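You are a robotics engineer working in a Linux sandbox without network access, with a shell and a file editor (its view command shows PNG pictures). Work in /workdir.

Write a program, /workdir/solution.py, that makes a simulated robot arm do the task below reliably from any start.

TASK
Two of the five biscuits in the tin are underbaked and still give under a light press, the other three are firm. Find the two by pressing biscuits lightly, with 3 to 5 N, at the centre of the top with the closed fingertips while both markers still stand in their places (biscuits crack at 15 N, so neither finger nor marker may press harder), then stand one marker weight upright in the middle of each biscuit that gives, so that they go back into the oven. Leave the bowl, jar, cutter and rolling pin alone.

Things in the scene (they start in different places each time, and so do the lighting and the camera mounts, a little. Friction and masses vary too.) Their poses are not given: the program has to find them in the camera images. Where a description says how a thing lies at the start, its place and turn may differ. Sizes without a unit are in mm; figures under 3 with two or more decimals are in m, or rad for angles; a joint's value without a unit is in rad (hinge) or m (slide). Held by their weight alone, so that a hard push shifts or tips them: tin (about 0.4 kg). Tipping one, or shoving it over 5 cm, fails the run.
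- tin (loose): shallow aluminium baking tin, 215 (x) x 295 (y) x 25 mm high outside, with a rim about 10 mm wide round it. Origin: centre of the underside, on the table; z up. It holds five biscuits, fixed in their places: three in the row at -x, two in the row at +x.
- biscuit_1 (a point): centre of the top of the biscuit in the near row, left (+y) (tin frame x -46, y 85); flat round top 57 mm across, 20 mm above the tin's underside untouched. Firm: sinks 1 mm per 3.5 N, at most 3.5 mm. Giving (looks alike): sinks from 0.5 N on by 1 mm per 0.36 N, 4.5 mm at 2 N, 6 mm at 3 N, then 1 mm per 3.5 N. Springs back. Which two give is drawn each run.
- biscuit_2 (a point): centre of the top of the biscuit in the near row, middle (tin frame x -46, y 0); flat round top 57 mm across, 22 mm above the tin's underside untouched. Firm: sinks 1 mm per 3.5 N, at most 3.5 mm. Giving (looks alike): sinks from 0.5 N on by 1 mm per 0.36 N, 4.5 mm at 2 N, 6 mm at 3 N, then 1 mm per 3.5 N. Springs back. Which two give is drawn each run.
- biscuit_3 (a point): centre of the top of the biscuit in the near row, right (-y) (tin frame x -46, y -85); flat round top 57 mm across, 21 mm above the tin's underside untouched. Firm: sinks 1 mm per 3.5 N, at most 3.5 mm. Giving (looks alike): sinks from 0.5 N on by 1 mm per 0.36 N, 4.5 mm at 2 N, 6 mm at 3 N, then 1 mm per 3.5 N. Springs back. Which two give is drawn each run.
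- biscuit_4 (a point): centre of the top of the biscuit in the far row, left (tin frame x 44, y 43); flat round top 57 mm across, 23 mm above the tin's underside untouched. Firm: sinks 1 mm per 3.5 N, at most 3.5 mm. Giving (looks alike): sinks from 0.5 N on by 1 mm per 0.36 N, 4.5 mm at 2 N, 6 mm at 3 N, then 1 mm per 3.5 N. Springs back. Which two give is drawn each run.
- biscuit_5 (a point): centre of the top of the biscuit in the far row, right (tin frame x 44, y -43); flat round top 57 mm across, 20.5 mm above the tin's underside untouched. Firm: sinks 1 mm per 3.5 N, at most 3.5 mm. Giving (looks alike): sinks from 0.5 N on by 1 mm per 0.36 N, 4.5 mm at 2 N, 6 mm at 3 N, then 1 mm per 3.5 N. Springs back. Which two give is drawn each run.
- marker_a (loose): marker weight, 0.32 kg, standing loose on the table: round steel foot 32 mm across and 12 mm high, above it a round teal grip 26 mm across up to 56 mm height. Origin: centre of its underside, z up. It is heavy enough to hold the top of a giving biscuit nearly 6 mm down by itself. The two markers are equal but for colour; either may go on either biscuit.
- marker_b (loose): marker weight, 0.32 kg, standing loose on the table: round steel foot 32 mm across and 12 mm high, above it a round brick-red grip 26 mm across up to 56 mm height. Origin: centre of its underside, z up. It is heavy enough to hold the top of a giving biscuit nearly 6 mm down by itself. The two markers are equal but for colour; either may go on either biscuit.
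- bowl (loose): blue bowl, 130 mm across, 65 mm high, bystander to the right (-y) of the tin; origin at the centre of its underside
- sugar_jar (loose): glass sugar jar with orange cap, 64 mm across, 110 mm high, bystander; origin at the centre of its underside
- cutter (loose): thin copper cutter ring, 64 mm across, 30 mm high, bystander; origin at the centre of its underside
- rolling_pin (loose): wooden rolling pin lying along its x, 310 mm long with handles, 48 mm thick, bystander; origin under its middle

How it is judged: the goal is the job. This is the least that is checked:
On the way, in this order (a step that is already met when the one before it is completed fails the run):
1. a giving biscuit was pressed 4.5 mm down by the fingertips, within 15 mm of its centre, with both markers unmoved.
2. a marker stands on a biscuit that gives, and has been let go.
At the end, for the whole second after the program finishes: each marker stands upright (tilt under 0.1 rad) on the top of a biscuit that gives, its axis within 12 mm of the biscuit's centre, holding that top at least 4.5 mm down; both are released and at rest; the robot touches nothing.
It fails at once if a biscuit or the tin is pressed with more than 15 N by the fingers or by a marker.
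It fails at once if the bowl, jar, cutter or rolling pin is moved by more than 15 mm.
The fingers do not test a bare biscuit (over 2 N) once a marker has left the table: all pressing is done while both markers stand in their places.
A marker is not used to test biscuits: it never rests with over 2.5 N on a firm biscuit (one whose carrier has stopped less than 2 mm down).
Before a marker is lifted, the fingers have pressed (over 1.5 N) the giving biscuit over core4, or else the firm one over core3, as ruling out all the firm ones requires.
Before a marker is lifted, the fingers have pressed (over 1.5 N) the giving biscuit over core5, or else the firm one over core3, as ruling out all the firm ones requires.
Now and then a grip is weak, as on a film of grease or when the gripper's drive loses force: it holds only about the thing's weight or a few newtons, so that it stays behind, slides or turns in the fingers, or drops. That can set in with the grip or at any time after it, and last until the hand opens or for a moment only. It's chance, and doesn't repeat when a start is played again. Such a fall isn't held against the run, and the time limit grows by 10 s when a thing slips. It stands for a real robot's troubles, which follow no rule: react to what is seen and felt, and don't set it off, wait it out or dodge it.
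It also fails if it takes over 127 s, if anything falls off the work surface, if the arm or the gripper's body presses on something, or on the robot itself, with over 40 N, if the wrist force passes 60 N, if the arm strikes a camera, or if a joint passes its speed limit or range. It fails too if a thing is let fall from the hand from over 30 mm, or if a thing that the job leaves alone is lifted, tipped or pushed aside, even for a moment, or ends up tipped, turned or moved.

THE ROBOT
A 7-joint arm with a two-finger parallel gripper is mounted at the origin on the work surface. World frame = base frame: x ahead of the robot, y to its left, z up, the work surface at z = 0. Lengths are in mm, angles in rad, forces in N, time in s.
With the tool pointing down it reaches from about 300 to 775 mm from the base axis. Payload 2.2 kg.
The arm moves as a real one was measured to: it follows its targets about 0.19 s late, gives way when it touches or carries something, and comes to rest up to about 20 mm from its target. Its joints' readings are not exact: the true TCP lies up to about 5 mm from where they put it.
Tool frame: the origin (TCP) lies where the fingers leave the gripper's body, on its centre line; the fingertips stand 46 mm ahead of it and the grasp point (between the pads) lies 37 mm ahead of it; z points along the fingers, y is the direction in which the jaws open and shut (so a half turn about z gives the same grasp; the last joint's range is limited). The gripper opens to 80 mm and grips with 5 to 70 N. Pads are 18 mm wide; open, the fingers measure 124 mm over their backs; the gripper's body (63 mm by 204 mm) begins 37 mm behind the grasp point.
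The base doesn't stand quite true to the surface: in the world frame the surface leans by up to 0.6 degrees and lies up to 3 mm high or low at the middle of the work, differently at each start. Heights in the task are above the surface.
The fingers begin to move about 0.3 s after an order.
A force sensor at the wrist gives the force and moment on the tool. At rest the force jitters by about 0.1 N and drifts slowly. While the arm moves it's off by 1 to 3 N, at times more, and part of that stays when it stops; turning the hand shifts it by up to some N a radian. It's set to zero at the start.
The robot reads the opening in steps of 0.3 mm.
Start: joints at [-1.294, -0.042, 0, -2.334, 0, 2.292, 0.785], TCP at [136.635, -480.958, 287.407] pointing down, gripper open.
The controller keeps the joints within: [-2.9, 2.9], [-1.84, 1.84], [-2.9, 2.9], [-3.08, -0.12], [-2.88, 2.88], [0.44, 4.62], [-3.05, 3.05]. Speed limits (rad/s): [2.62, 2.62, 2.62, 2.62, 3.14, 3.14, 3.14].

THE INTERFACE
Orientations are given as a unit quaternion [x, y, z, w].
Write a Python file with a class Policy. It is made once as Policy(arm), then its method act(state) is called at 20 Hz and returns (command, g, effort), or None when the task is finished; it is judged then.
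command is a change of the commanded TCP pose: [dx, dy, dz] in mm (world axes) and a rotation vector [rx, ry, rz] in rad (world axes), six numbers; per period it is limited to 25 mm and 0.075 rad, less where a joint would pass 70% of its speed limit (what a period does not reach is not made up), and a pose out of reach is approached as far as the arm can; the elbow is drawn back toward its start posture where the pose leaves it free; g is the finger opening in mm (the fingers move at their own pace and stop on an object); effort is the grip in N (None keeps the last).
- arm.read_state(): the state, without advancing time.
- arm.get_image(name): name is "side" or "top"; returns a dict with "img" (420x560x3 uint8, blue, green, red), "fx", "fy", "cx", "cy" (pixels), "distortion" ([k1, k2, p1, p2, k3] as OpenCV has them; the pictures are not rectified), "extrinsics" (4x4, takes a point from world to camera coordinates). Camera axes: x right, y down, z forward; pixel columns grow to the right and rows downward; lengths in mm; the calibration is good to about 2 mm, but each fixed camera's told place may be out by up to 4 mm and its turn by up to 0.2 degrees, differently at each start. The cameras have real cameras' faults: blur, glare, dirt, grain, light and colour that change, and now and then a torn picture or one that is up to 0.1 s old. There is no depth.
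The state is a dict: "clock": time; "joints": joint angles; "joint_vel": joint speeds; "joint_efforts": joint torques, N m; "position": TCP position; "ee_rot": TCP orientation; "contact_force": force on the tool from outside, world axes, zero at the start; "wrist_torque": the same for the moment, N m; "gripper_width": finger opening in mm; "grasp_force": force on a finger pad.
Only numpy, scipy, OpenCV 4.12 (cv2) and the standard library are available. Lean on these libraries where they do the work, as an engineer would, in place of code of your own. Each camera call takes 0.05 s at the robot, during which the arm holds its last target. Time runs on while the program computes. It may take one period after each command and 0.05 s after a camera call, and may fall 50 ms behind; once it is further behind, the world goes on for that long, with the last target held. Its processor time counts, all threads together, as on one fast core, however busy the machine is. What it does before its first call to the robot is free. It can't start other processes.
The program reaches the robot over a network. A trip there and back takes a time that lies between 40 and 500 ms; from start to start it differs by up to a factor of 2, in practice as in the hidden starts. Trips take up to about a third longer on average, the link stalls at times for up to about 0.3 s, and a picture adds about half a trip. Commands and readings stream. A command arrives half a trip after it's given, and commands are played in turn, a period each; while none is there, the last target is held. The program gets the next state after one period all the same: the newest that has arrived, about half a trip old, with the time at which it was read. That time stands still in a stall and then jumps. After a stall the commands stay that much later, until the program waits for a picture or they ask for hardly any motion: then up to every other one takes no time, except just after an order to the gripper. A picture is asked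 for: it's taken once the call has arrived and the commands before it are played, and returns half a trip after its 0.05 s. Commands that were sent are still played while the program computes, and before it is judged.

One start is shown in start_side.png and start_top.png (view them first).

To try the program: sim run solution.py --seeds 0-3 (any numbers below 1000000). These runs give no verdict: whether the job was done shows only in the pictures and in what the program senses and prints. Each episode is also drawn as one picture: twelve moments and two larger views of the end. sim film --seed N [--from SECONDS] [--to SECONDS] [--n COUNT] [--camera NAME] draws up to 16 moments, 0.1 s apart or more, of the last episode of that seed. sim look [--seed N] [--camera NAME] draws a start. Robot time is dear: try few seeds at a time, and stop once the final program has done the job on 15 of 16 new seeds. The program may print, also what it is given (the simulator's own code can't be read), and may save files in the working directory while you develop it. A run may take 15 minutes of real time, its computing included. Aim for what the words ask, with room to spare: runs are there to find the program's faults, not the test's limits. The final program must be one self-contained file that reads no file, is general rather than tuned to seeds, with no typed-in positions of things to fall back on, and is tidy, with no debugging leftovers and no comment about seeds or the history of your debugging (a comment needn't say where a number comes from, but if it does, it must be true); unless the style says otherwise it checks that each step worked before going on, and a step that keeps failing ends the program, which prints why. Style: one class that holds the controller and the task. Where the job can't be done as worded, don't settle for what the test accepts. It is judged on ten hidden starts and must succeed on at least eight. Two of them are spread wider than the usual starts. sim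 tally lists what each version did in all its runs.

View /workdir/start_side.png

View /workdir/start_top.png

```bash
cd /workdir; ls -la; sim --help; sim run --help; sim look --help; sim film --help; nproc; python3 -V
```

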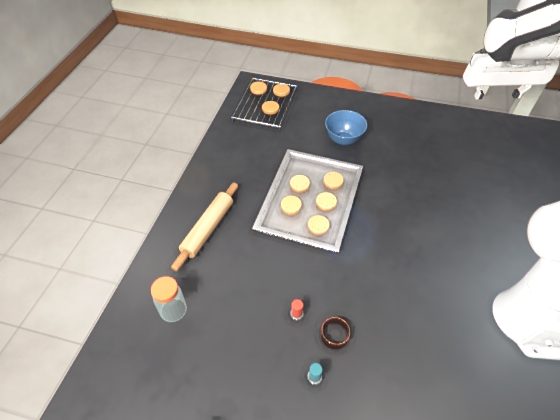

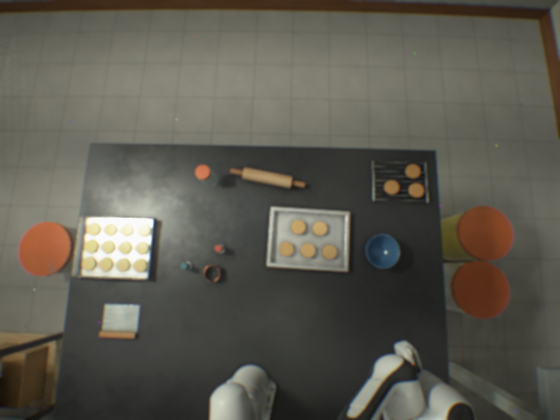

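```text
total 488
drwxr-xr-x  3 agent agent   4096 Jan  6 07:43 .
drwxr-xr-x 23 root  root    4096 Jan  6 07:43 ..
drwxr-xr-x  2 agent agent   4096 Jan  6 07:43 pics
-rw-r--r--  1 agent agent 252601 Jan  1  1970 start_side.png
-rw-r--r--  1 agent agent 233093 Jan  1  1970 start_top.png
usage: sim [-h] {run,look,film,tally} ...

positional arguments:
  {run,look,film,tally}

options:
  -h, --help            show this help message and exit
usage: sim run [-h] [--seeds SEEDS] [--film] program

positional arguments:
  program

options:
  -h, --help     show this help message and exit
  --seeds SEEDS
  --film
usage: sim look [-h] [--seed SEED] [--camera CAMERA]

options:
  -h, --help       show this help message and exit
  --seed SEED
  --camera CAMERA
usage: sim film [-h] [--seed SEED] [--from START] [--to STOP] [--n N]
                [--camera CAMERA]

options:
  -h, --help       show this help message and exit
  --seed SEED
  --from START
  --to STOP
  --n N
  --camera CAMERA
4
Python 3.13.15
```

```bash
cd /workdir; mkdir -p data; cat > grab.py <<'E'
import numpy as np, pickle, time, glob
class Policy:
    def __init__(s, arm):
        s.arm=arm
    def act(s, st):
        d={'st':st,'side':[],'top':[],'t':[]}
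        for i in range(3):
            for n in('side','top'):
                d[n].append(s.arm.get_image(n)); d['t'].append(s.arm.read_state()['clock'])
        k=len(glob.glob('/workdir/data/g*.pkl'))
        h=abs(hash(d['side'][0]['extrinsics'].tobytes() if hasattr(d['side'][0]['extrinsics'],'tobytes') else str(d['side'][0]['extrinsics'])))%100000
        pickle.dump(d,open(f'data/g{k:02d}_{h}.pkl','wb'))
        print(k,h,st,d['t'])
        for n in('side','top'): print({a:b for a,b in d[n][0].items() if a!='img'})
        return None
E
time sim run grab.py --seeds 0-1; ls data pics
```

```text
seed 0: ran (4.95 s)
  peaks (forces smoothed over 0.04 s; joint_speed as a share of its limit): {'wrist_N': 0.06, 'joint_speed': 0.0}
  printed:
    1 26587 {'clock': 0.0, 'joints': array([-1.29410870e+00, -3.85640384e-02,  1.16696794e-04, -2.33493949e+00,
           -4.05244316e-08,  2.29255038e+00,  7.85416575e-01]), 'joint_vel': array([-1.06498318e-03, -2.06315508e-05, -8.80038919e-04,  4.33063518e-04,
            5.89902389e-04,  6.64783038e-04, -1.77783923e-04]), 'joint_efforts': array([ -0.09788399, -27.12427978,  -0.0547508 ,  21.17991915,
             0.46732775,   2.42144623,   0.05487737]), 'position': array([ 136.53570312, -480.59536167,  285.51954449]), 'ee_rot': array([ 0.7978908 , -0.60279898, -0.00152738, -0.00115104]), 'contact_force': array([0., 0., 0.]), 'wrist_torque': array([-0.00266473, -0.00172365, -0.00400818]), 'grasp_force': 0.0, 'gripper_width': 80.47800000000001} [0.4167, 1.0417, 1.6583, 2.225, 2.8417, 3.4167]
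    {'fx': 437.675, 'fy': 437.675, 'cx': 276.96250000000003, 'cy': 208.625, 'distortion': array([0.069, 0.   , 0.   , 0.   , 0.   ]), 'extrinsics': array([[-9.64550167e-01, -2.63663157e-01,  1.11675983e-02,
             5.65034588e+02],
           [-2.11895253e-01,  7.48557324e-01, -6.28301150e-01,
             2.51112381e+02],
           [ 1.57300277e-01, -6.08394340e-01, -7.77890063e-01,
             1.01057380e+03],
           [ 0.00000000e+00,  0.00000000e+00,  0.00000000e+00,
             1.00000000e+00]])}
    {'fx': 291.75, 'fy': 291.75, 'cx': 282.0, 'cy': 217.0, 'distortion': array([-0.0317,  0.    ,  0.    ,  0.    ,  0.    ]), 'extrinsics': array([[-5.89923397e-03, -9.99976382e-01, -3.52633855e-03,
            -1.16421931e+02],
           [-9.89199380e-01,  6.35206039e-03, -1.46438514e-01,
             6.18520160e+02],
           [ 1.46457455e-01,  2.62437685e-03, -9.89213489e-01,
             1.10007768e+03],
           [ 0.00000000e+00,  0.00000000e+00,  0.00000000e+00,
             1.00000000e+00]])}
seed 1: ran (4.61 s)
  peaks (forces smoothed over 0.04 s; joint_speed as a share of its limit): {'wrist_N': 0.06, 'joint_speed': 0.0}
  printed:
    0 63875 {'clock': 0.0, 'joints': array([-1.29409795e+00, -3.85637596e-02,  1.01913521e-04, -2.33495316e+00,
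            2.83007784e-06,  2.29257641e+00,  7.85395553e-01]), 'joint_vel': array([-0.00087973,  0.00016648,  0.00137281,  0.00092122,  0.00066931,
            0.00076937,  0.00068307]), 'joint_efforts': array([  0.16968963, -27.14064941,   0.24106317,  21.21601089,
             0.51918292,   2.4393265 ,   0.0538645 ]), 'position': array([ 136.53385884, -480.59535761,  285.51581227]), 'ee_rot': array([ 0.79789537, -0.60279296, -0.00152173, -0.0011485 ]), 'contact_force': array([0., 0., 0.]), 'wrist_torque': array([ 0.00395531, -0.00904958,  0.00267741]), 'grasp_force': 0.0, 'gripper_width': 80.47800000000001} [0.375, 0.9667, 1.525, 2.0833, 2.5917, 3.1167]
    {'fx': 437.675, 'fy': 437.675, 'cx': 276.96250000000003, 'cy': 208.625, 'distortion': array([0.069, 0.   , 0.   , 0.   , 0.   ]), 'extrinsics': array([[-9.73648110e-01, -2.27986336e-01, -5.62043102e-03,
             5.75887327e+02],
           [-1.74379439e-01,  7.60142690e-01, -6.25919246e-01,
             2.16914073e+02],
           [ 1.46973365e-01, -6.08445003e-01, -7.79867623e-01,
             1.03491418e+03],
           [ 0.00000000e+00,  0.00000000e+00,  0.00000000e+00,
             1.00000000e+00]])}
    {'fx': 291.75, 'fy': 291.75, 'cx': 282.0, 'cy': 217.0, 'distortion': array([-0.0317,  0.    ,  0.    ,  0.    ,  0.    ]), 'extrinsics': array([[-2.00426542e-02, -9.99797465e-01, -1.82256440e-03,
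            -9.50794801e+01],
           [-9.88929700e-01,  2.00927955e-02, -1.47018119e-01,
             6.18318967e+02],
           [ 1.47024963e-01, -1.14424526e-03, -9.89132120e-01,
             1.12112301e+03],
           [ 0.00000000e+00,  0.00000000e+00,  0.00000000e+00,
             1.00000000e+00]])}
2 run
data:
g00_63875.pkl
g01_26587.pkl

pics:

real	0m9.388s
user	0m0.023s
sys	0m0.012s
```

```bash
cd /workdir; sed -i '/print(/d' grab.py; sed -i 's/range(3)/range(2)/' grab.py; time sim run grab.py --seeds 2-13 | grep -c ran; ls data pics; sim look --seed 20; sim look --seed 20 --camera side; ls pics; sim tally
```

```text
12
data:
g00_63875.pkl
g01_26587.pkl
g02_62147.pkl
g03_79872.pkl
g04_18113.pkl
g05_66246.pkl
g06_42837.pkl
g07_68035.pkl
g08_13539.pkl
g09_5271.pkl
g10_62223.pkl
g11_51398.pkl
g12_11183.pkl
g13_81351.pkl

pics:
picture: /workdir/pics/look_1.png
picture: /workdir/pics/look_2.png
look_1.png
look_2.png
version 1, grab.py: 2 runs, on seeds 0-1; peak wrist force 0 N, highest fall 0 mm, largest shift of a thing to be left alone 0 mm
version 2, grab.py: 12 runs, on seeds 2-13; peak wrist force 0 N, highest fall 0 mm, largest shift of a thing to be left alone 0 mm
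The program as it stands hasn't run.

real	0m25.042s
user	0m0.034s
sys	0m0.009s
```

```bash
cd /workdir; cat > mont.py <<'E'
import pickle,glob,cv2,numpy as np
fs=sorted(glob.glob('data/g*.pkl'))
D=[pickle.load(open(f,'rb')) for f in fs]
for n in('side','top'):
    ims=[d[n][0]['img'] for d in D[:12]]
    cv2.imwrite(f'm_{n}.png',np.vstack([np.hstack(ims[i:i+3]) for i in range(0,12,3)]))
E
python3 mont.py
```

View /workdir/m_side.png

View /workdir/m_top.png

View /workdir/pics/look_1.png

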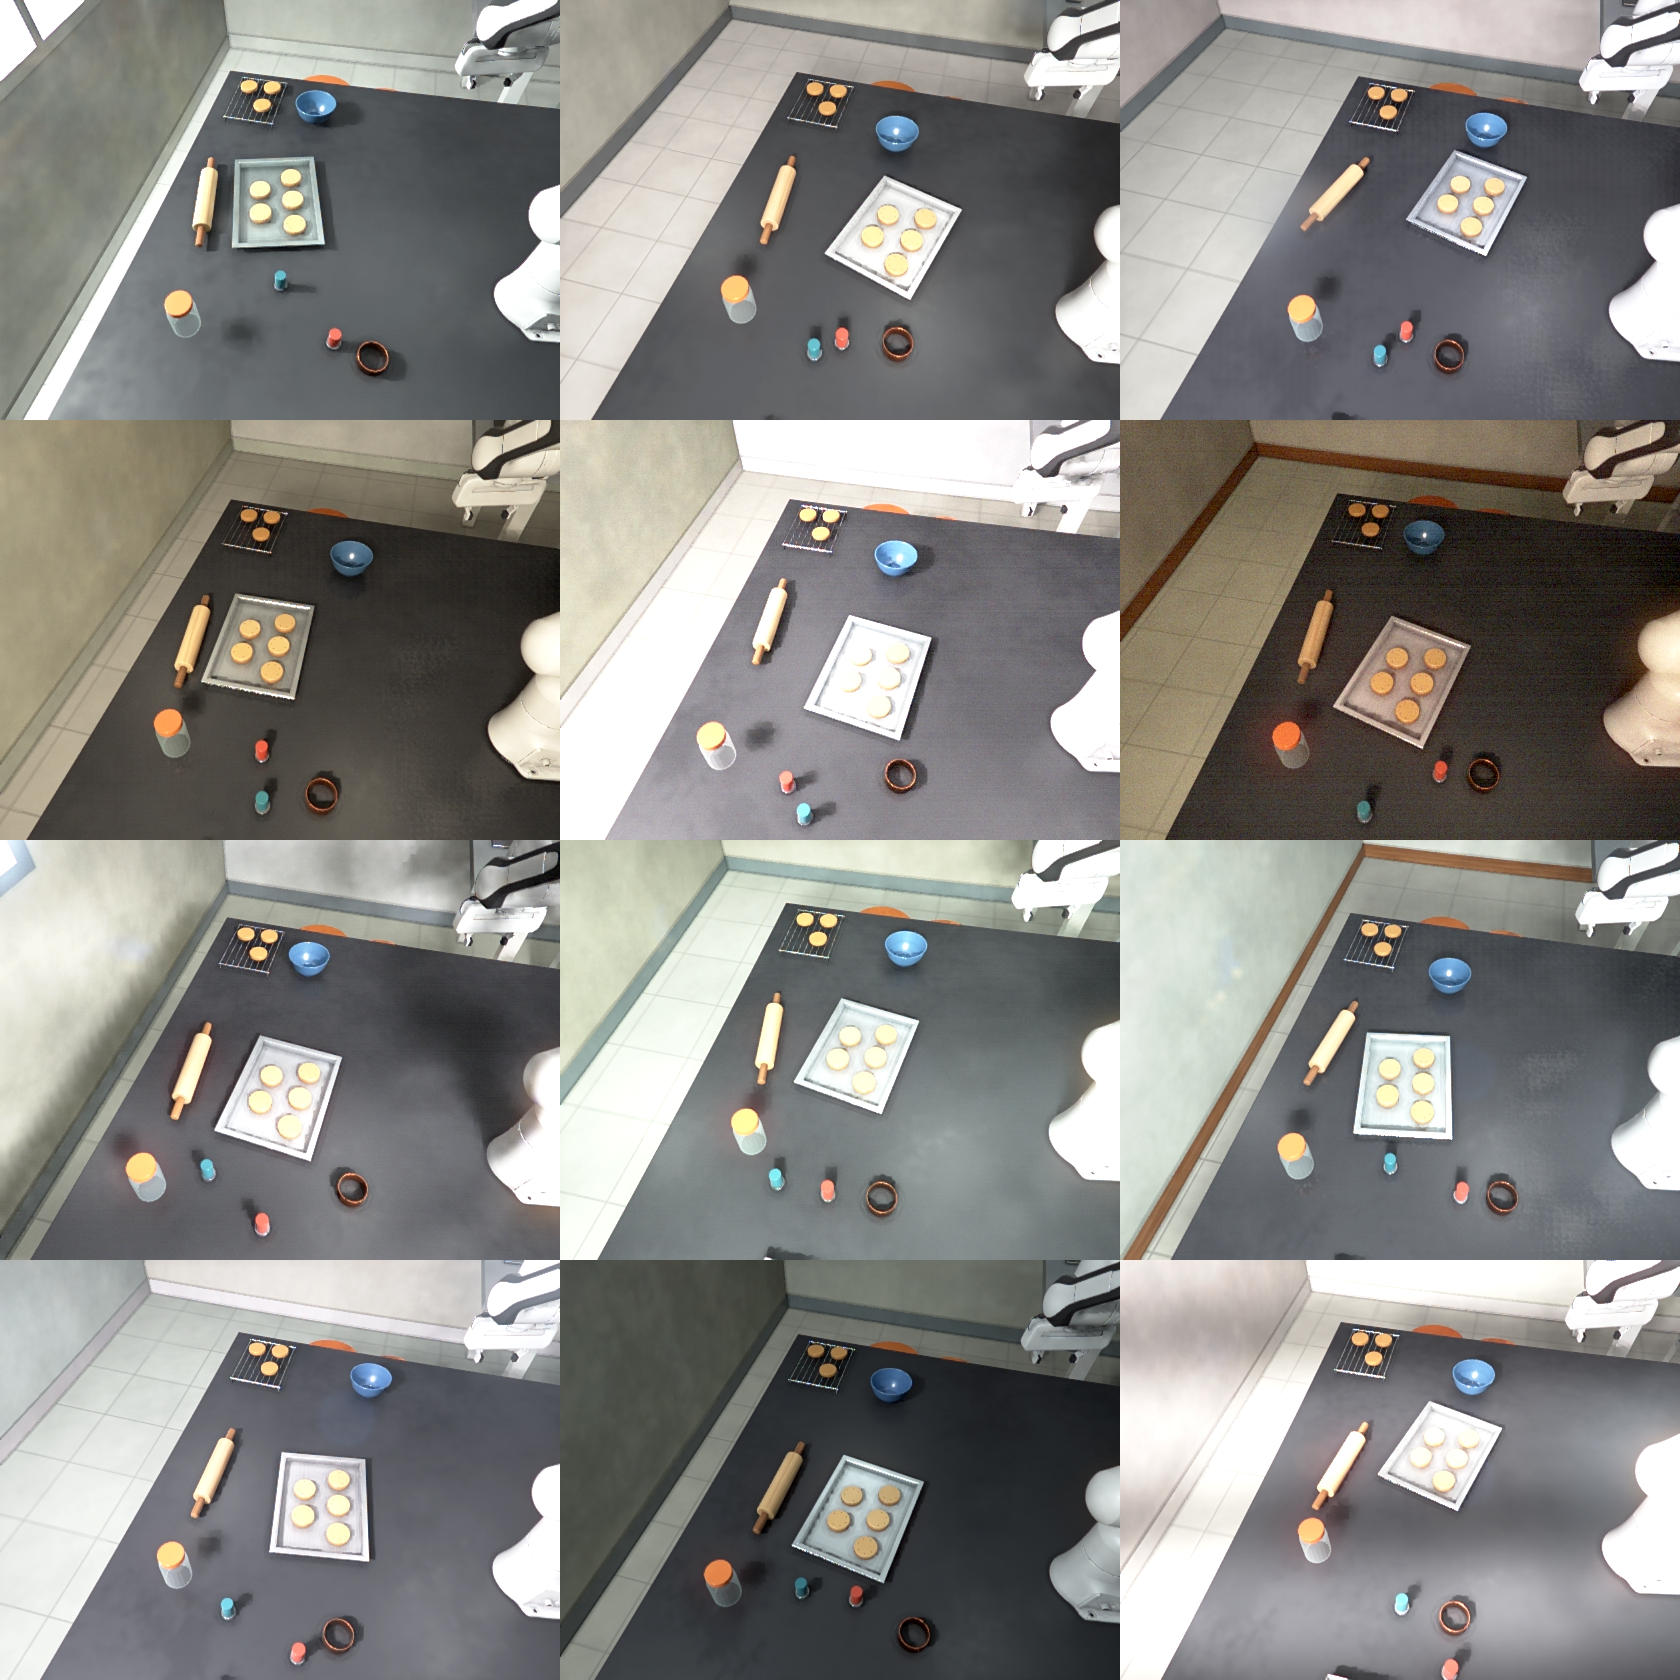

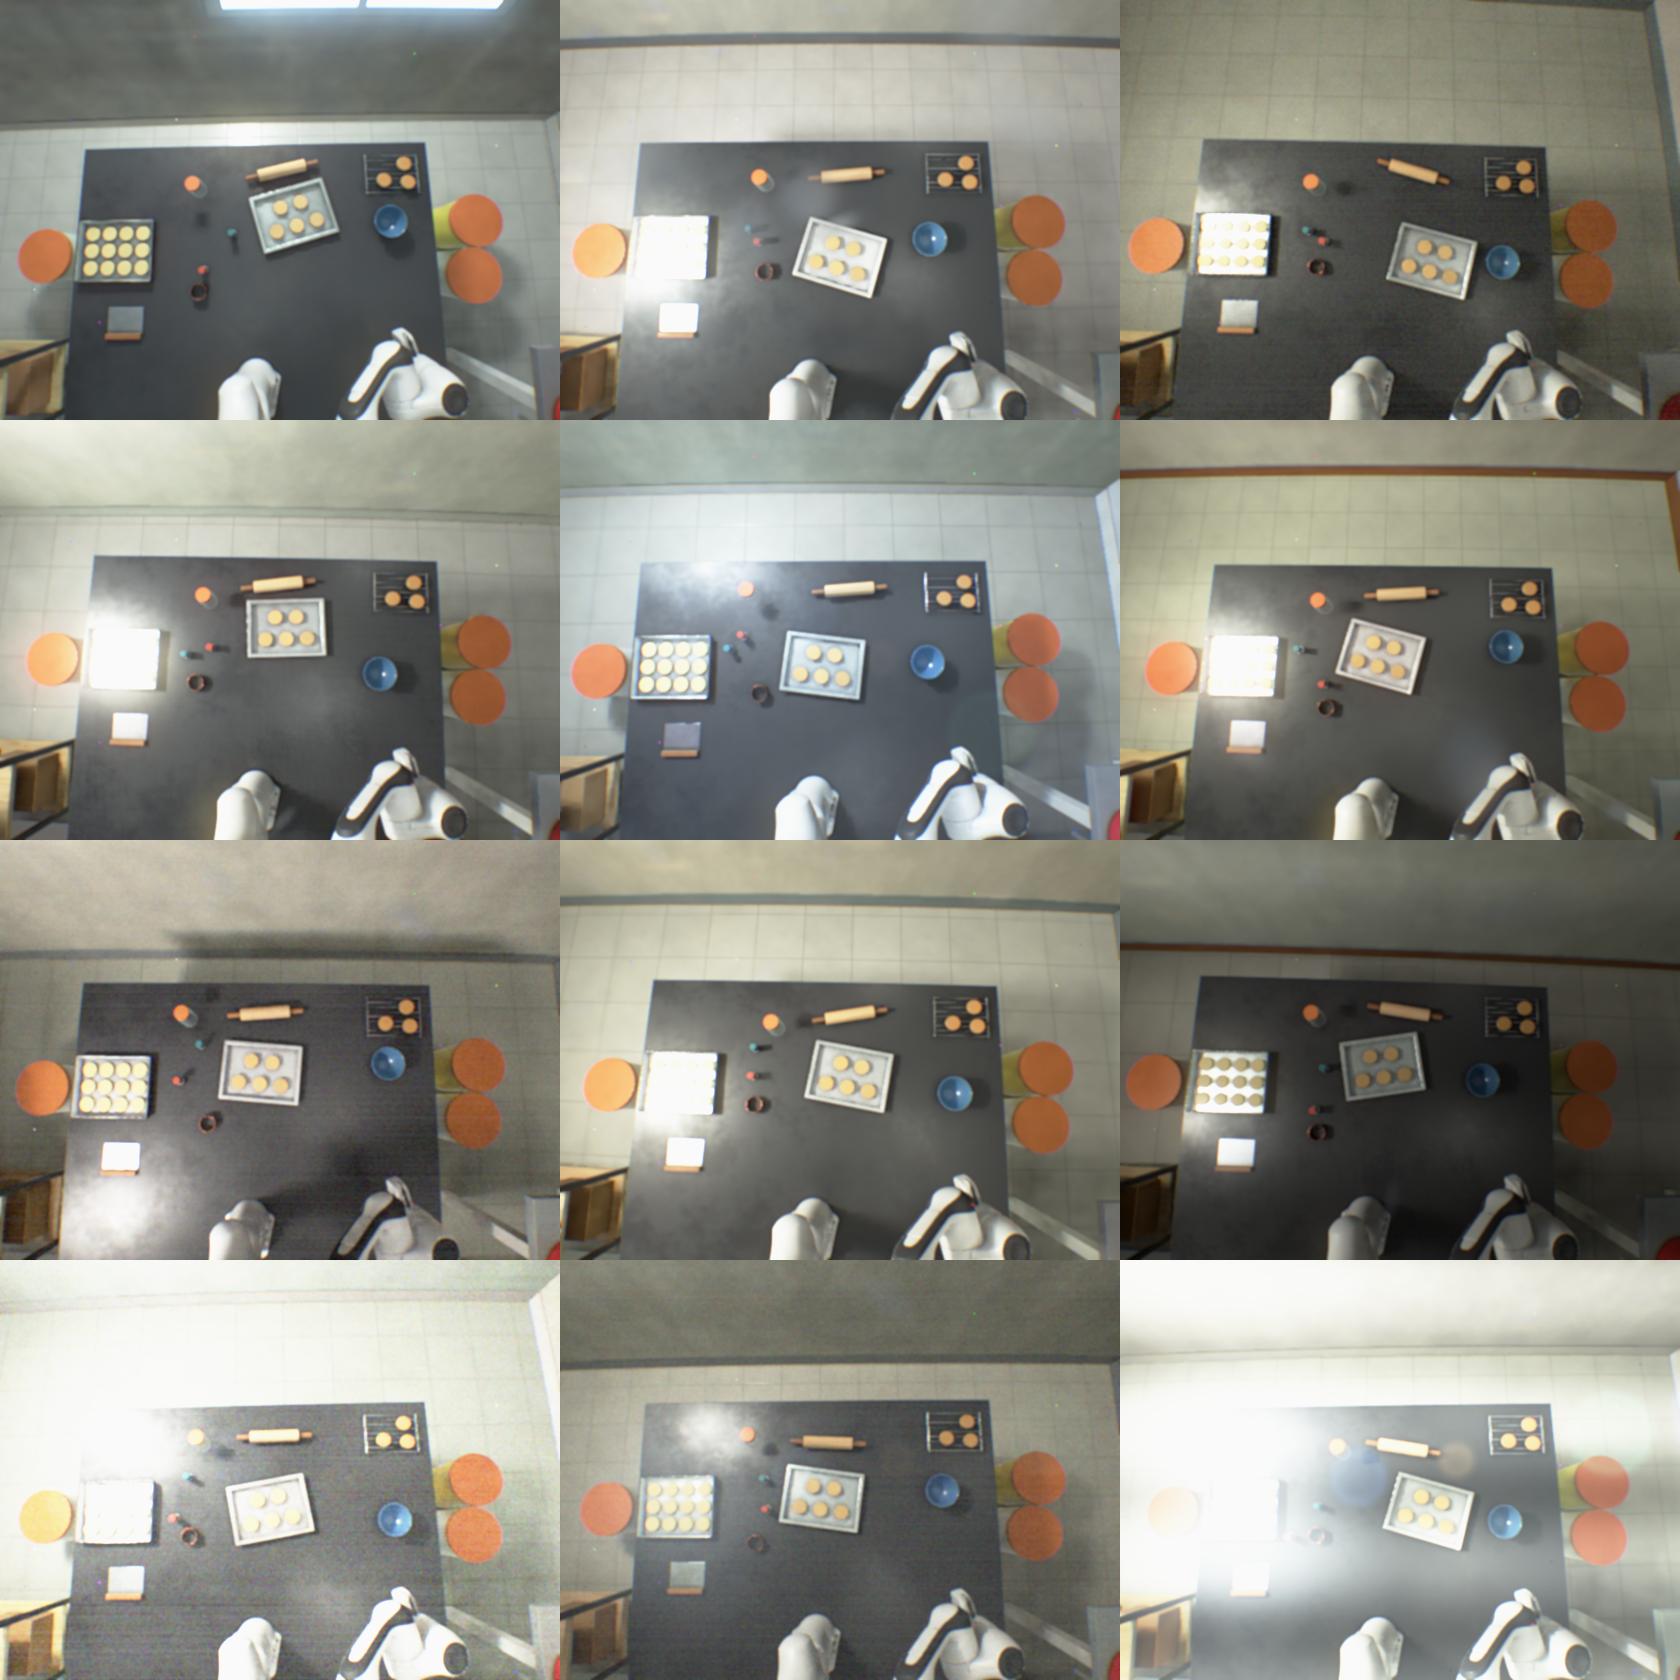

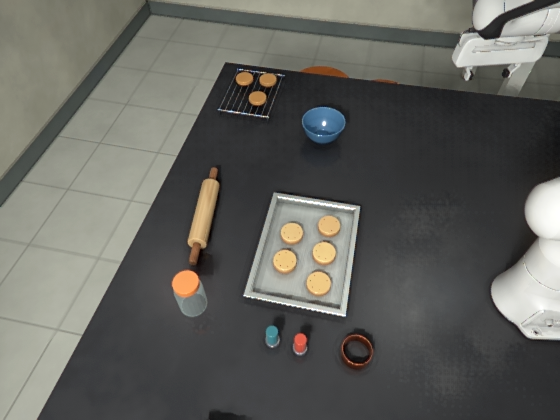

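```bash
cd /workdir; cat > rect.py <<'E'
import pickle,glob,cv2,numpy as np
def proj(c,P):
    E=c['extrinsics'];q=P@E[:3,:3].T+E[:3,3];x=q[...,:2]/q[...,2:]
    x=x*(1+c['distortion'][0]*(x**2).sum(-1,keepdims=True))
    return x*[c['fx'],c['fy']]+[c['cx'],c['cy']]
def rect(c,z,xr=(250,850),yr=(-380,520),s=1.5):
    X,Y=np.meshgrid(np.arange(xr[1],xr[0],-s),np.arange(yr[1],yr[0],-s),indexing='ij')
    uv=proj(c,np.dstack([X,Y,X*0+z])).astype('f4')
    return cv2.remap(c['img'],uv[...,0],uv[...,1],cv2.INTER_CUBIC)
if __name__=='__main__':
    fs=sorted(glob.glob('data/g*.pkl'))
    D=[pickle.load(open(f,'rb')) for f in fs]
    cv2.imwrite('m.png',np.vstack([np.hstack([rect(D[i][n][0],21,s=1.1) for n in('side','top')]) for i in (4,5,11)]))
    for n in('side','top'):
        E=D[0][n][0]['extrinsics'];print(-E[:3,:3].T@E[:3,3])
    print([np.round(np.diff(d['t']).mean(),2) for d in D])
E
python3 rect.py
```

View /workdir/m.png

```text
[446.43214239 596.09715491 946.1034873 ]
[ 444.73527619 -106.20114006 1199.66958537]
[np.float64(0.55), np.float64(0.6), np.float64(0.37), np.float64(0.53), np.float64(0.47), np.float64(0.6), np.float64(0.57), np.float64(0.55), np.float64(0.56), np.float64(0.49), np.float64(0.35), np.float64(0.38), np.float64(0.43), np.float64(0.53)]
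```

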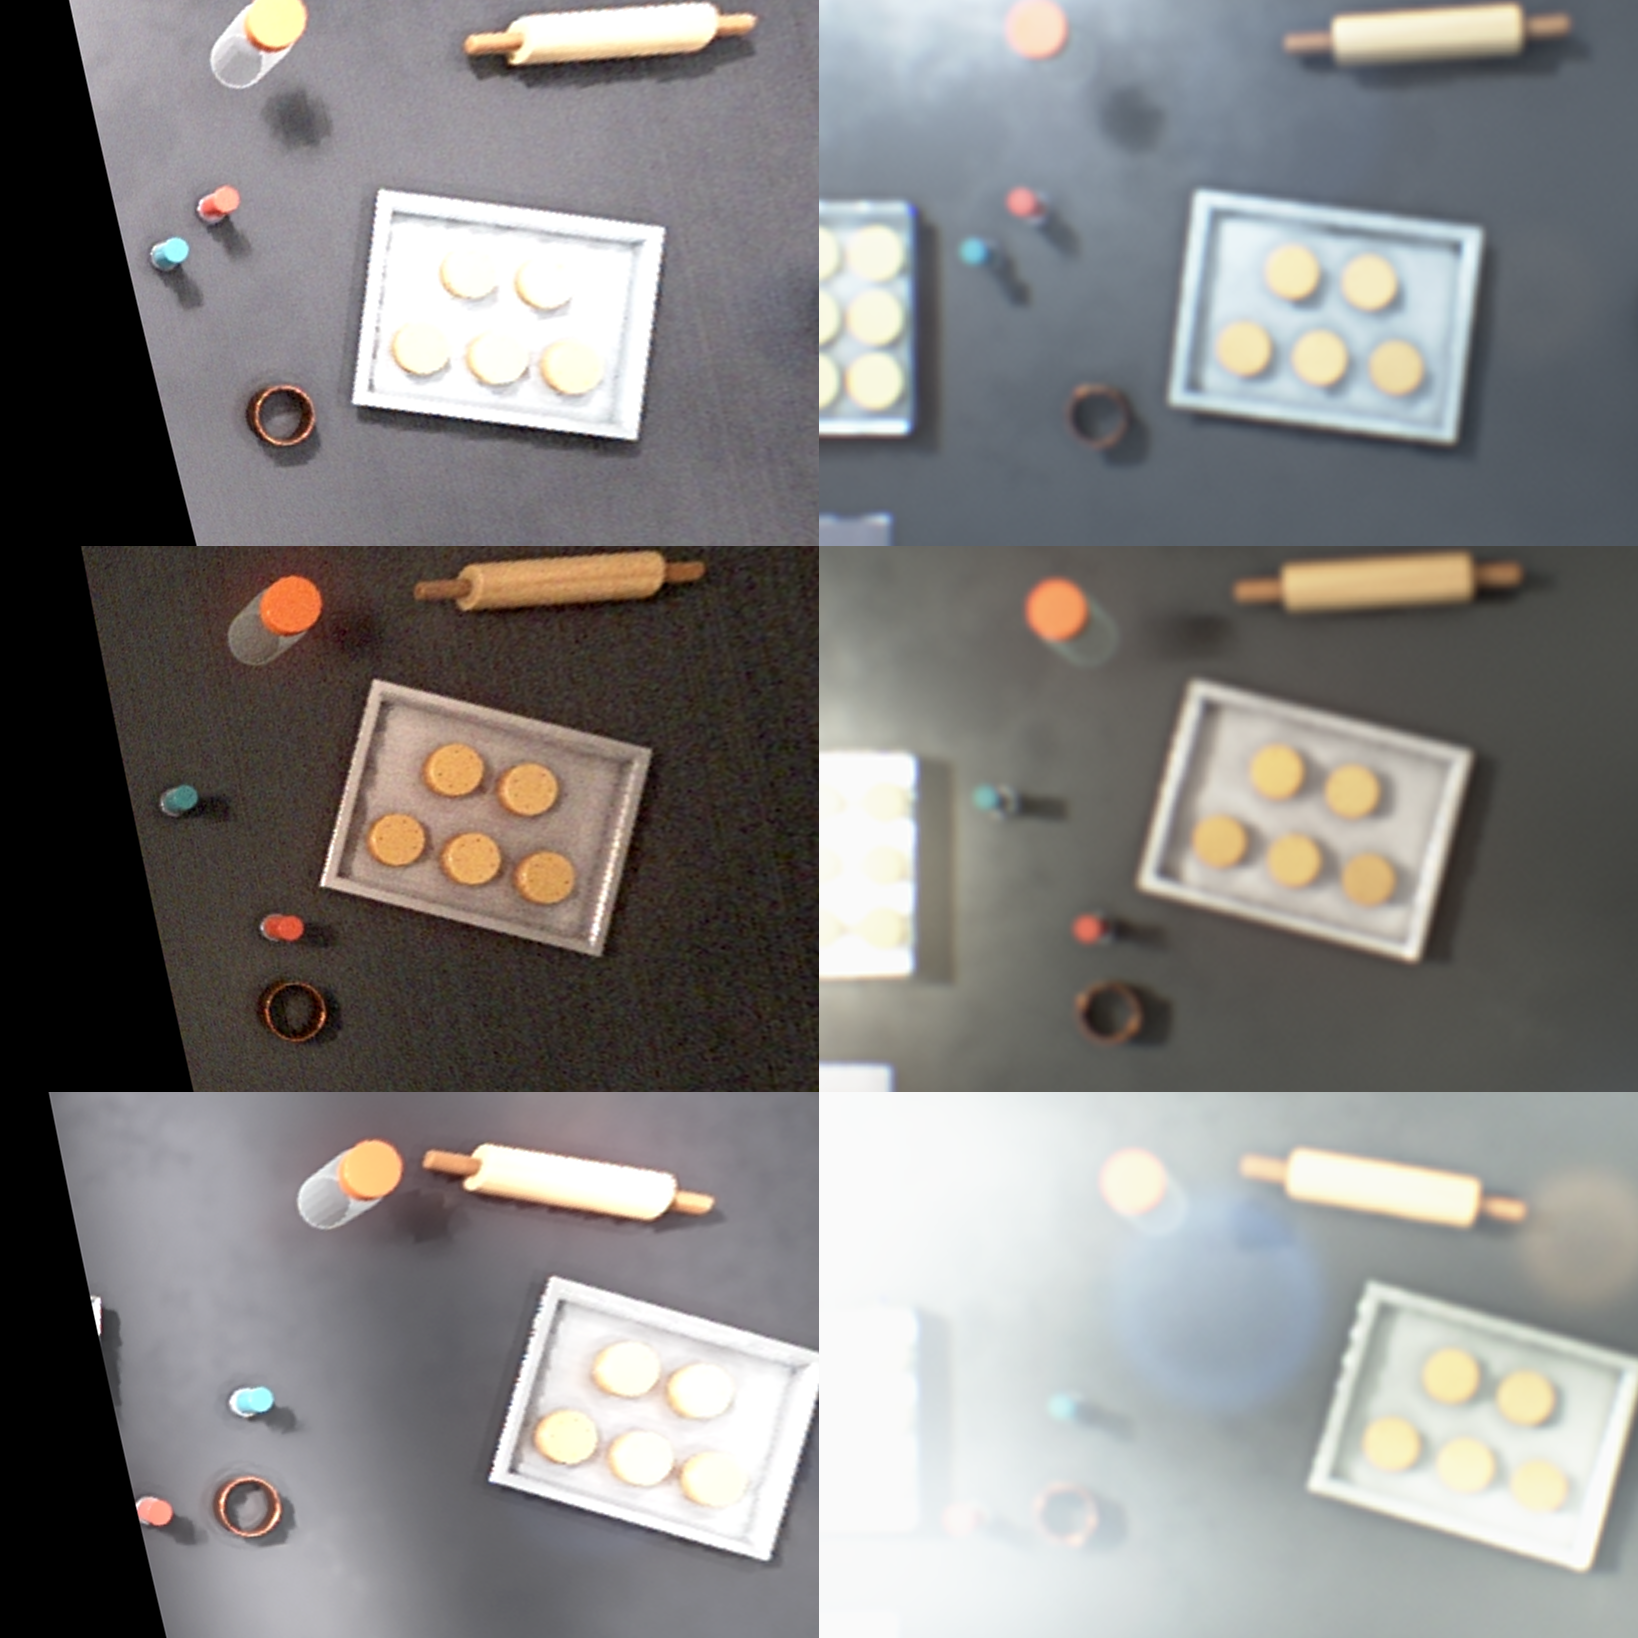

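```bash
cd /workdir; cat > per.py <<'E'
import pickle,glob,cv2,numpy as np,time
from scipy.optimize import minimize
from scipy.ndimage import map_coordinates
from rect import proj
B=np.array([[-46,85,20],[-46,0,22],[-46,-85,21],[44,43,23],[44,-43,20.5]])
def rot(a): return np.array([[np.cos(a),-np.sin(a)],[np.sin(a),np.cos(a)]])
def grid(c0,half,s):
    return np.dstack(np.meshgrid(c0[0]+np.arange(-half[0],half[0]+s/2,s),c0[1]+np.arange(-half[1],half[1]+s/2,s),indexing='ij'))
def sample(c,xy,z):
    uv=proj(c,np.dstack([xy,np.full(xy.shape[:2],z)])).astype('f4')
    ok=(uv[...,0]>1)&(uv[...,0]<558)&(uv[...,1]>1)&(uv[...,1]<418)
    return cv2.remap(c['img'].astype('f4'),uv[...,0],uv[...,1],cv2.INTER_LINEAR,borderMode=cv2.BORDER_REPLICATE),ok
def eye(c):
    E=c['extrinsics'];return -E[:3,:3].T@E[:3,3]
def sil(c,xy,p,r,zt,zb):
    e=eye(c);d=(e[:2]-p)*(zt-zb)/(e[2]-zb)
    t=np.clip((xy-p)@d/(d@d+1e-9),0,1)
    dist=np.linalg.norm(xy-p-t[...,None]*d,axis=-1)
    return .5+.5*np.tanh((r*(1-t*(zt-zb)/(e[2]-zb))-dist)/3)
def ncc(a,b):
    a=a-a.mean();b=b-b.mean();return (a*b).sum()/np.sqrt((a*a).sum()*(b*b).sum()+1e-9)
def coarse(cams):
    G=grid((540,0),(400,600),5);T=grid((0,0),(185,185),5)
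    ims=[]
    for c in cams:
        im,_=sample(c,G,25);g=np.log(im.mean(2)+20)
        y=(im[...,2]-im[...,0])/(im.mean(2)+20)
        ims.append([a-cv2.GaussianBlur(a,(0,0),4) for a in (g,y)])
    g=ims[0][0]+ims[1][0];y=ims[0][1]+ims[1][1]
    best=(-9,)
    for a in np.radians(np.arange(-180,180,5)):
        L=T@rot(a);box=((abs(L[...,0])<107.5)&(abs(L[...,1])<147.5)).astype('f4')
        bis=(np.linalg.norm(L[:,:,None]-B[:,:2],axis=-1).min(-1)<28.5).astype('f4')
        s=sum(cv2.matchTemplate(i,t-cv2.GaussianBlur(t,(0,0),4),cv2.TM_CCOEFF_NORMED) for i,t in((g,box),(y,bis)))
        k=np.unravel_index(s.argmax(),s.shape)
        if s[k]>best[0]:best=(s[k],*G[k[0]+37,k[1]+37],a)
    return best
def rim(c,pose):
    pose=np.array(pose)
    u=np.linspace(-.85,.85,24)
    P=[];N=[]
    for s in(1,-1):
        P+=[np.c_[u*0+s*107.5,u*147.5],np.c_[u*107.5,u*0+s*147.5]];N+=[np.tile([s,0],(24,1)),np.tile([0,s],(24,1))]
    P=np.vstack(P);N=np.vstack(N);o=np.arange(-14,14.1,.5)
    for it in range(2):
        R=rot(pose[2]);xy=pose[:2]+(P[:,None]+N[:,None]*o[:,None])@R.T
        im,_=sample(c,xy,25);g=cv2.GaussianBlur(im.mean(2),(0,0),sigmaX=2,sigmaY=.01)
        d=o[np.gradient(g,axis=1).argmin(1)]
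        A=np.c_[N,N[:,1]*P[:,0]-N[:,0]*P[:,1],abs(N)]
        w=np.ones(len(d))
        for _ in range(6):
            x=np.linalg.lstsq(A*w[:,None],d*w,rcond=None)[0];w=1/np.sqrt(1+((A@x-d)/1.5)**2)
        pose=pose+[*(R@x[:2]),x[2]]
    return pose,x[3:],np.median(abs(A@x-d))
def bisc(c,pose,zb=8):
    xy=pose[:2]+grid((0,0),(90,130),2)@rot(pose[2]).T
    im,_=sample(c,xy,21.3);y=(im[...,2]-im[...,0])/(im.mean(2)+20)
    f=lambda p:-ncc(y,sum(sil(c,xy,p[:2]+rot(p[2]/100)@b[:2],29,21.3,zb) for b in B))
    p0=np.array(pose)*[1,1,100]
    r=minimize(f,p0,method='Nelder-Mead',options=dict(initial_simplex=p0+np.vstack([np.zeros(3),3*np.eye(3)]),xatol=.1,fatol=1e-3))
    return r.x/[1,1,100],-r.fun
if __name__=='__main__':
    np.set_printoptions(precision=1,suppress=True,linewidth=200)
    D=[pickle.load(open(f,'rb')) for f in sorted(glob.glob('data/g*.pkl'))]
    for d in D:
        cams=[d['side'][0],d['top'][0]]
        t=time.time();b=coarse(cams);t=time.time()-t
        print('%.2f'%b[0],np.array(b[1:])*[1,1,57.3],'%.2fs'%t,end=' | ');Q=[]
        for c in cams:
            p,sz,e=rim(c,b[1:]);q,s=bisc(c,p);Q.append((p,q))
            print((p-q)*[1,1,57.3],sz,'%.1f %.2f'%(e,s),end=' | ')
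        print((Q[0][0]-Q[1][0])*[1,1,57.3],(Q[0][1]-Q[1][1])*[1,1,57.3])
E
python3 per.py
```

```text
0.77 [ 620. -150.   15.] 0.18s | [-13.8  -5.8  -0.4] [-5.1  8.4] 0.7 0.90 | [-17.8  -4.   -0.2] [-8.1 10. ] 0.3 0.99 | [ 5.5 -3.4  0.1] [ 1.5 -1.6  0.2]
0.85 [ 465. -110.  -15.] 0.18s | [-0.1 -2.1 -0.1] [ 9.9 10.3] 0.2 0.95 | [-1.   1.1  0.5] [11.1 11.6] 0.3 0.99 | [-5.1  0.  -0.5] [-6.   3.2  0.1]
0.85 [ 450. -240.  -15.] 0.17s | [ -3.1 -15.2  -0.1] [ 9.5 -3.4] 0.4 0.93 | [-0.3  1.  -0.4] [10.9 11.1] 0.3 0.98 | [-0.6 -5.4  0.3] [ 2.3 10.8  0. ]
0.68 [ 635. -110.    0.] 0.17s | [-11.  -10.   -0.1] [-2.1 -5.9] 0.8 0.95 | [-13.8   0.7  -0.1] [-2.5 10.7] 0.6 0.98 | [ 1.3 -4.5 -0. ] [-1.5  6.1  0. ]
0.87 [495. -40. -10.] 0.17s | [-10.3 -14.6  -0.3] [-2.6  0.2] 0.4 0.59 | [-14.    2.3  -0.3] [-3.4 10.9] 0.6 0.97 | [ 1.8 -9.   0.3] [-1.8  8.   0.3]
0.76 [545. -15. -15.] 0.18s | [ -2.9 -14.7   0. ] [ 9.6 -3.3] 0.3 0.96 | [-0.9  0.4 -0.1] [10.7 11.1] 0.3 0.99 | [ -0.4 -11.3   0.5] [1.6 3.8 0.4]
0.80 [575. -45.  -5.] 0.17s | [ 11.  -14.5   0.3] [-1.8  1.1] 0.4 0.84 | [ 12.8 -17.3   0.3] [-2.5 -4.9] 0.6 0.98 | [ 0.7  9.  -0.3] [ 2.5  6.1 -0.4]
0.88 [ 540. -130.  -10.] 0.17s | [-14.2 -14.8  -0.4] [-2.6 -1.2] 0.4 0.81 | [-0.7  0.2 -0. ] [10.8 10.6] 0.3 0.98 | [-11.6  -5.6   0. ] [1.9 9.4 0.3]
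0.85 [580. -45.  10.] 0.17s | [ 0.  -0.8 -0.1] [10.2 11.7] 0.3 0.94 | [-0.6  0.8  0.2] [11.  11.2] 0.3 0.99 | [-2.2 -1.8 -0. ] [-2.8 -0.3  0.2]
0.63 [490. -65.  10.] 0.18s | [-11.4 -16.   -0.1] [-4.7 -0.5] 0.6 0.87 | [-11.3   2.2   0.2] [-2.1 11.4] 0.4 0.83 | [-2.  -1.8  0.2] [-2.  16.5  0.4]
0.88 [525. -20. -10.] 0.17s | [ 0.3  0.4 -0.1] [9.9 9.6] 0.3 0.99 | [-12.3   4.   -0.5] [-1.4 10.8] 0.5 0.98 | [ 7.7 -3.2  0.2] [-4.8  0.4 -0.2]
0.76 [ 480. -210.  -15.] 0.17s | [-16.4 -32.1  -0.4] [-3.8 -1.9] 0.6 0.62 | [ -7.1 -16.4   0.1] [11.4 -6.8] 0.3 0.93 | [-3.  11.6 -0.5] [ 6.3 27.2  0.1]
0.77 [580. -15. -10.] 0.17s | [-15.2  17.4  -0.1] [-7.9 -3.7] 0.4 0.99 | [-12.2  18.4   0.5] [-4.6 -1.9] 0.8 0.98 | [-1.   2.3 -0. ] [2.  3.2 0.5]
0.84 [ 535. -125.  -10.] 0.17s | [ 0.8  3.9 -0.2] [9.7 5.2] 0.4 0.98 | [-1.5  3.7  0.3] [10.8 10.6] 0.5 0.98 | [0.6 8.8 0.1] [-1.7  8.7  0.6]
```

```bash
cd /workdir; sed -i 's/107\.5/118/g; s/147\.5/158/g; s/T=grid((0,0),(185,185),5)/T=grid((0,0),(200,200),5)/; s/+37/+40/g' per.py; python3 per.py
cat > mk.py <<'E'
from per import *
def chroma(im,kind):
    b,g,r=np.moveaxis(im,-1,0)
    return (np.minimum(g,b+.5*(g-r))-r-np.maximum(b-g,0)*.5) if kind==0 else (r-g-np.maximum(g-b,0)*.8)
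def cmap(c,xy,z,kind,s):
    im,ok=sample(c,xy,z)
    u8=im.astype('u1');bg=cv2.medianBlur(u8,int(70/s)|1).astype('f4')
    d=im-bg
    return chroma(d,kind),ok
def find(cams,kind):
    G=grid((540,0),(300,600),3);S=[]
    for c in cams:
        im,ok=sample(c,G,45)
        m=chroma(im,kind)
        m=cv2.GaussianBlur(m,(0,0),1.5)
        m=cv2.morphologyEx(m,cv2.MORPH_TOPHAT,cv2.getStructuringElement(cv2.MORPH_ELLIPSE,(15,15)))
        m=np.minimum(m,np.maximum(cv2.GaussianBlur(chroma(im,kind),(0,0),1.5)+10,0))
        S.append(m*ok)
    s=(np.sqrt(S[0])+np.sqrt(S[1]))
    s=cv2.GaussianBlur(s,(0,0),1.5)
    out=[]
    for i in range(2):
        k=np.unravel_index(s.argmax(),s.shape);out.append((G[k],s[k],S[0][k],S[1][k]));s[np.linalg.norm(G-G[k],axis=-1)<40]=0
    return out
def fit(c,p,kind,z0=0):
    xy=grid(p,(36,36),1.5);im,ok=sample(c,xy,z0+56);y=chroma(im,kind)
    if ok.mean()<.3:return p,0
    y=y[ok];xy=xy[ok]
    f=lambda q:-ncc(y,sil(c,xy,q,13,z0+56,z0+12))
    r=minimize(f,p,method='Nelder-Mead',options=dict(initial_simplex=p+np.vstack([np.zeros(2),4*np.eye(2)]),xatol=.1,fatol=1e-3))
    return r.x,-r.fun
if __name__=='__main__':
    np.set_printoptions(precision=1,suppress=True,linewidth=200)
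    D=[pickle.load(open(f,'rb')) for f in sorted(glob.glob('data/g*.pkl'))]
    for d in D:
        cams=[d['side'][0],d['top'][0]]
        for kind in(0,1):
            o=find(cams,kind);F=[fit(c,o[0][0],kind) for c in cams]
            F2=[fit(d[n][1],o[0][0],kind) for n in('side','top')]
            print(kind,o[0][0],np.array(o[0][1:]),'2nd',o[1][0],np.array(o[1][1:]),'%.2f %.2f'%(F[0][1],F[1][1]),F[0][0]-F[1][0],F2[0][0]-F[0][0],F2[1][0]-F[1][0])
E
python3 mk.py
```

```text
1.21 [ 630. -155.   15.] 0.19s | [ 0.9 -3.2 -0.2] [-0.6 -0.7] 0.5 0.90 | [ 1.2  0.5 -0.3] [1.2 0.2] 0.6 0.99 | [ 1.2 -5.4  0.3] [ 1.5 -1.7  0.2]
1.46 [ 465. -110.  -15.] 0.19s | [-0.1 -2.1 -0.1] [-0.6 -0.1] 0.3 0.95 | [-0.8  1.3 -0.1] [1.3 2.4] 0.5 0.99 | [-5.4 -0.2  0.1] [-6.1  3.3  0.1]
1.47 [ 455. -235.  -15.] 0.18s | [ 0.3 -1.4 -0.1] [-1.   0.2] 0.4 0.93 | [ 0.2  0.8 -0.2] [1.  1.6] 0.6 0.98 | [ 2.5  8.7 -0. ] [ 2.4 10.9 -0. ]
1.11 [ 640. -105.    5.] 0.19s | [ 0.6  3.5 -0.1] [-0.4 -3.4] 0.6 0.95 | [0.1 2.  0.1] [1.  1.1] 0.6 0.98 | [-1.   7.7 -0.2] [-1.5  6.2 -0. ]
1.30 [500. -35.  -5.] 0.18s | [ 4.  -6.  -0.2] [ 0.1 -0.3] 0.4 0.58 | [ 0.8  0.9 -0.2] [1.  1.1] 0.7 0.97 | [1.6 0.8 0.2] [-1.7  7.8  0.2]
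1.43 [550. -15. -15.] 0.18s | [ 0.6 -1.2  0. ] [-0.9  0.1] 0.3 0.96 | [-0.1  0.8  0.1] [1.  1.6] 0.6 0.99 | [2.3 1.8 0.3] [1.6 3.8 0.4]
1.40 [565. -35.  -5.] 0.18s | [-0.6 -3.5  0.3] [0.  0.8] 0.3 0.84 | [-0.3  0.8  0.2] [1.6 1.7] 0.5 0.98 | [ 2.3  1.8 -0.2] [ 2.6  6.1 -0.3]
1.54 [ 545. -125.  -10.] 0.19s | [ 0.7 -5.  -0.4] [0.  0.4] 0.4 0.81 | [0.2 1.2 0.2] [1.  1.5] 0.6 0.98 | [ 2.4  3.1 -0.3] [1.9 9.4 0.4]
1.53 [580. -45.  10.] 0.18s | [ 0.  -1.1 -0. ] [-0.3  1.8] 0.6 0.94 | [0.  0.7 0.2] [1.1 1.8] 0.7 0.99 | [-2.7 -2.1 -0. ] [-2.7 -0.3  0.2]
1.07 [500. -55.  10.] 0.18s | [ 0.7 -3.8  0. ] [-1.1 -1.3] 0.4 0.87 | [ 3.4  6.5 -0. ] [2.5 2.7] 0.7 0.83 | [-4.5  6.1  0.5] [-1.9 16.4  0.4]
1.40 [530. -25. -10.] 0.18s | [ 0.1 -1.   0. ] [-0.6  0.5] 0.4 0.99 | [ 0.5  1.2 -0.1] [1.1 1.6] 0.7 0.98 | [-5.3 -1.7  0. ] [-4.9  0.4 -0.1]
1.14 [ 490. -205.  -15.] 0.18s | [  0.9 -22.4  -0.2] [-0.4  1.3] 0.3 0.61 | [-1.4  2.   0. ] [1.5 2.1] 0.6 0.92 | [ 8.6  2.6 -0.2] [ 6.3 26.9  0. ]
1.33 [585. -25. -10.] 0.18s | [ 0.1 -1.3  0. ] [0.  1.5] 0.3 0.99 | [ 1.7  1.4 -0. ] [1.7 1.6] 0.7 0.98 | [0.4 0.6 0.5] [2.  3.3 0.4]
1.35 [ 540. -130.  -10.] 0.18s | [ 0.7  3.2 -0.2] [-0.9 -4.7] 0.4 0.98 | [-0.8  1.6  0.1] [1.4 2.1] 0.6 0.98 | [-0.2 10.3  0.2] [-1.7  8.7  0.5]
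0 [564.  96.] [13.4 64.7 40.2] 2nd [ 630. -147.] [ 9.6 23.4 23.9] 0.93 0.96 [  2.3 -10.9] [-0.   0.1] [-0.1 -0. ]
1 [417. 207.] [17.2 96.3 70.9] 2nd [ 840. -228.] [ 8.9 27.3 17.7] 0.97 0.97 [  4.5 -13.7] [0. 0.] [0.  0.1]
0 [573. 249.] [12.7 74.1 24.7] 2nd [ 840. -201.] [ 6.1  9.6 12.4] 0.99 0.80 [-7.3 -9.9] [-0.  -0.1] [-0.1 -0. ]
1 [522. 213.] [16.5 91.6 60. ] 2nd [402. 216.] [ 8.3 23.  18.8] 0.99 0.94 [ -6.2 -10.3] [-0.1  0.1] [-0. -0.]
0 [564. 264.] [14.8 78.  46.6] 2nd [ 420. -561.] [ 5.7  5.3 13.7] 0.98 0.89 [-0.7 -4. ] [0.1 0. ] [-0.5 -3.3]
1 [522. 198.] [17.9 94.4 79.3] 2nd [429. 252.] [ 8.  18.2 18.9] 0.99 0.95 [ 0.5 -3.4] [0. 0.] [-0.3 -0.1]
0 [522. 300.] [14.7 72.4 51.4] 2nd [ 444. -531.] [ 5.4  4.7 12. ] 0.98 0.89 [-0.2 -2.2] [-0.1  0. ] [-0.   0.2]
1 [555. 198.] [ 19.2 109.8  89.6] 2nd [384. 252.] [ 7.6 20.6 15.5] 0.99 0.97 [-0.9 -2.5] [ 0.1 -0.1] [ 0.1 -0.1]
0 [570. 339.] [15.4 83.3 53.4] 2nd [489. -72.] [ 7.8  9.9 22.7] 0.95 0.88 [-0.6 -9.3] [-0.   0.1] [0.1 0.1]
1 [618. 294.] [15.9 82.  69. ] 2nd [792. 252.] [ 8.7 32.  22.9] 0.86 0.96 [-1.3 -7.3] [-0.1  0.2] [0.  0.1]
0 [570. 327.] [14.1 61.5 53.5] 2nd [ 606. -567.] [5.5 8.3 8. ] 0.95 0.82 [-0.6 -5.6] [ 0.3 -0.4] [0.  0.1]
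1 [429. 216.] [17.9 97.1 81.2] 2nd [795.  48.] [ 7.4 17.7 13.5] 0.98 0.97 [ 1.8 -6.3] [0.1 0.5] [ 0. -0.]
0 [675. 213.] [15.3 78.8 52.6] 2nd [756. 264.] [ 7.1 14.4 17. ] 0.98 0.88 [ 1.8 -4.1] [-0.1 -0. ] [-0.8 -0.4]
1 [528. 297.] [17.8 86.9 82.9] 2nd [378. 153.] [ 9.  27.8 23.9] 0.99 0.95 [ 4.1 -6.5] [0.4 0. ] [ 0.2 -0.6]
0 [648. 264.] [16.4 90.3 61.3] 2nd [ 531. -159.] [ 5.8 18.   3.4] 0.99 0.93 [ 1.6 -3.1] [-0.   0.1] [-0.1 -0.1]
1 [531. 267.] [16.4 66.7 74.5] 2nd [783. 201.] [ 8.1  8.9 33.6] 0.97 0.97 [ 2.2 -5.7] [-0.  -0.2] [0.  0.1]
0 [564. 186.] [13.7 82.  29.1] 2nd [582. -81.] [ 7.4 21.1  8.6] 0.98 0.96 [-3.4 -6.3] [ 0. -0.] [ 0.2 -0. ]
1 [399. 219.] [15.5 79.6 52.7] 2nd [324. 231.] [ 8.3 25.2 15.2] 0.99 0.96 [ -0.9 -10.3] [-0. -0.] [0.1 0.1]
0 [636. 273.] [15.3 82.2 53.1] 2nd [444. 297.] [ 6.8  6.  22.3] 0.95 0.92 [-4.6  2.9] [-0.  -0.1] [ 0.1 -0.8]
1 [468. 318.] [15.  81.5 46.5] 2nd [381. 246.] [10.  30.5 29.2] 0.99 0.83 [-2.6 -3.7] [0. 0.] [ 0.4 -0.6]
0 [609. 213.] [11.8 47.5 32.9] 2nd [534.  -3.] [ 8.5 21.8 16.1] 0.95 0.86 [-5.  -6.5] [-0. -0.] [-0.1  0.6]
1 [486. 201.] [16.6 79.8 75.2] 2nd [759.  78.] [ 7.7 10.9 24.7] 0.98 0.94 [ -3.5 -10.7] [0. 0.] [ 0.2 -0.5]
0 [507. 246.] [12.5 76.8 20.2] 2nd [ 420. -549.] [ 6.3  4.6 18.1] 0.98 0.92 [ 7.6 -2.2] [0.3 0.4] [ 0.1 -3.2]
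1 [387. 354.] [ 9.6 62.8  3.7] 2nd [726. 141.] [ 7.6 29.6 13.4] 0.98 0.84 [ 8.3 -6.1] [-2.4 -2.7] [-0.8 -0.8]
0 [579. 366.] [14.2 59.  56.4] 2nd [ 543. -513.] [ 7.3 16.5 12.6] 0.93 0.87 [-1.  -2.1] [-0.1 -0.1] [0.3 0.2]
1 [618. 252.] [ 18.2 100.9  82. ] 2nd [744. 204.] [ 8.9 25.3 31.9] 0.96 0.96 [-1.3 -6.7] [-0.1  0. ] [0.1 0.2]
0 [405. 237.] [13.4 44.1 58.4] 2nd [ 525. -165.] [ 6.6 13.4  9.6] 0.87 0.92 [-1.2 -2.6] [ 0.  -0.2] [-0.2 -0.3]
1 [612. 210.] [15.9 62.9 72.4] 2nd [789.  18.] [ 8.6 20.  20.7] 0.99 0.97 [-4.3 -2.3] [ 0.  -0.2] [-0.2  0.1]
```

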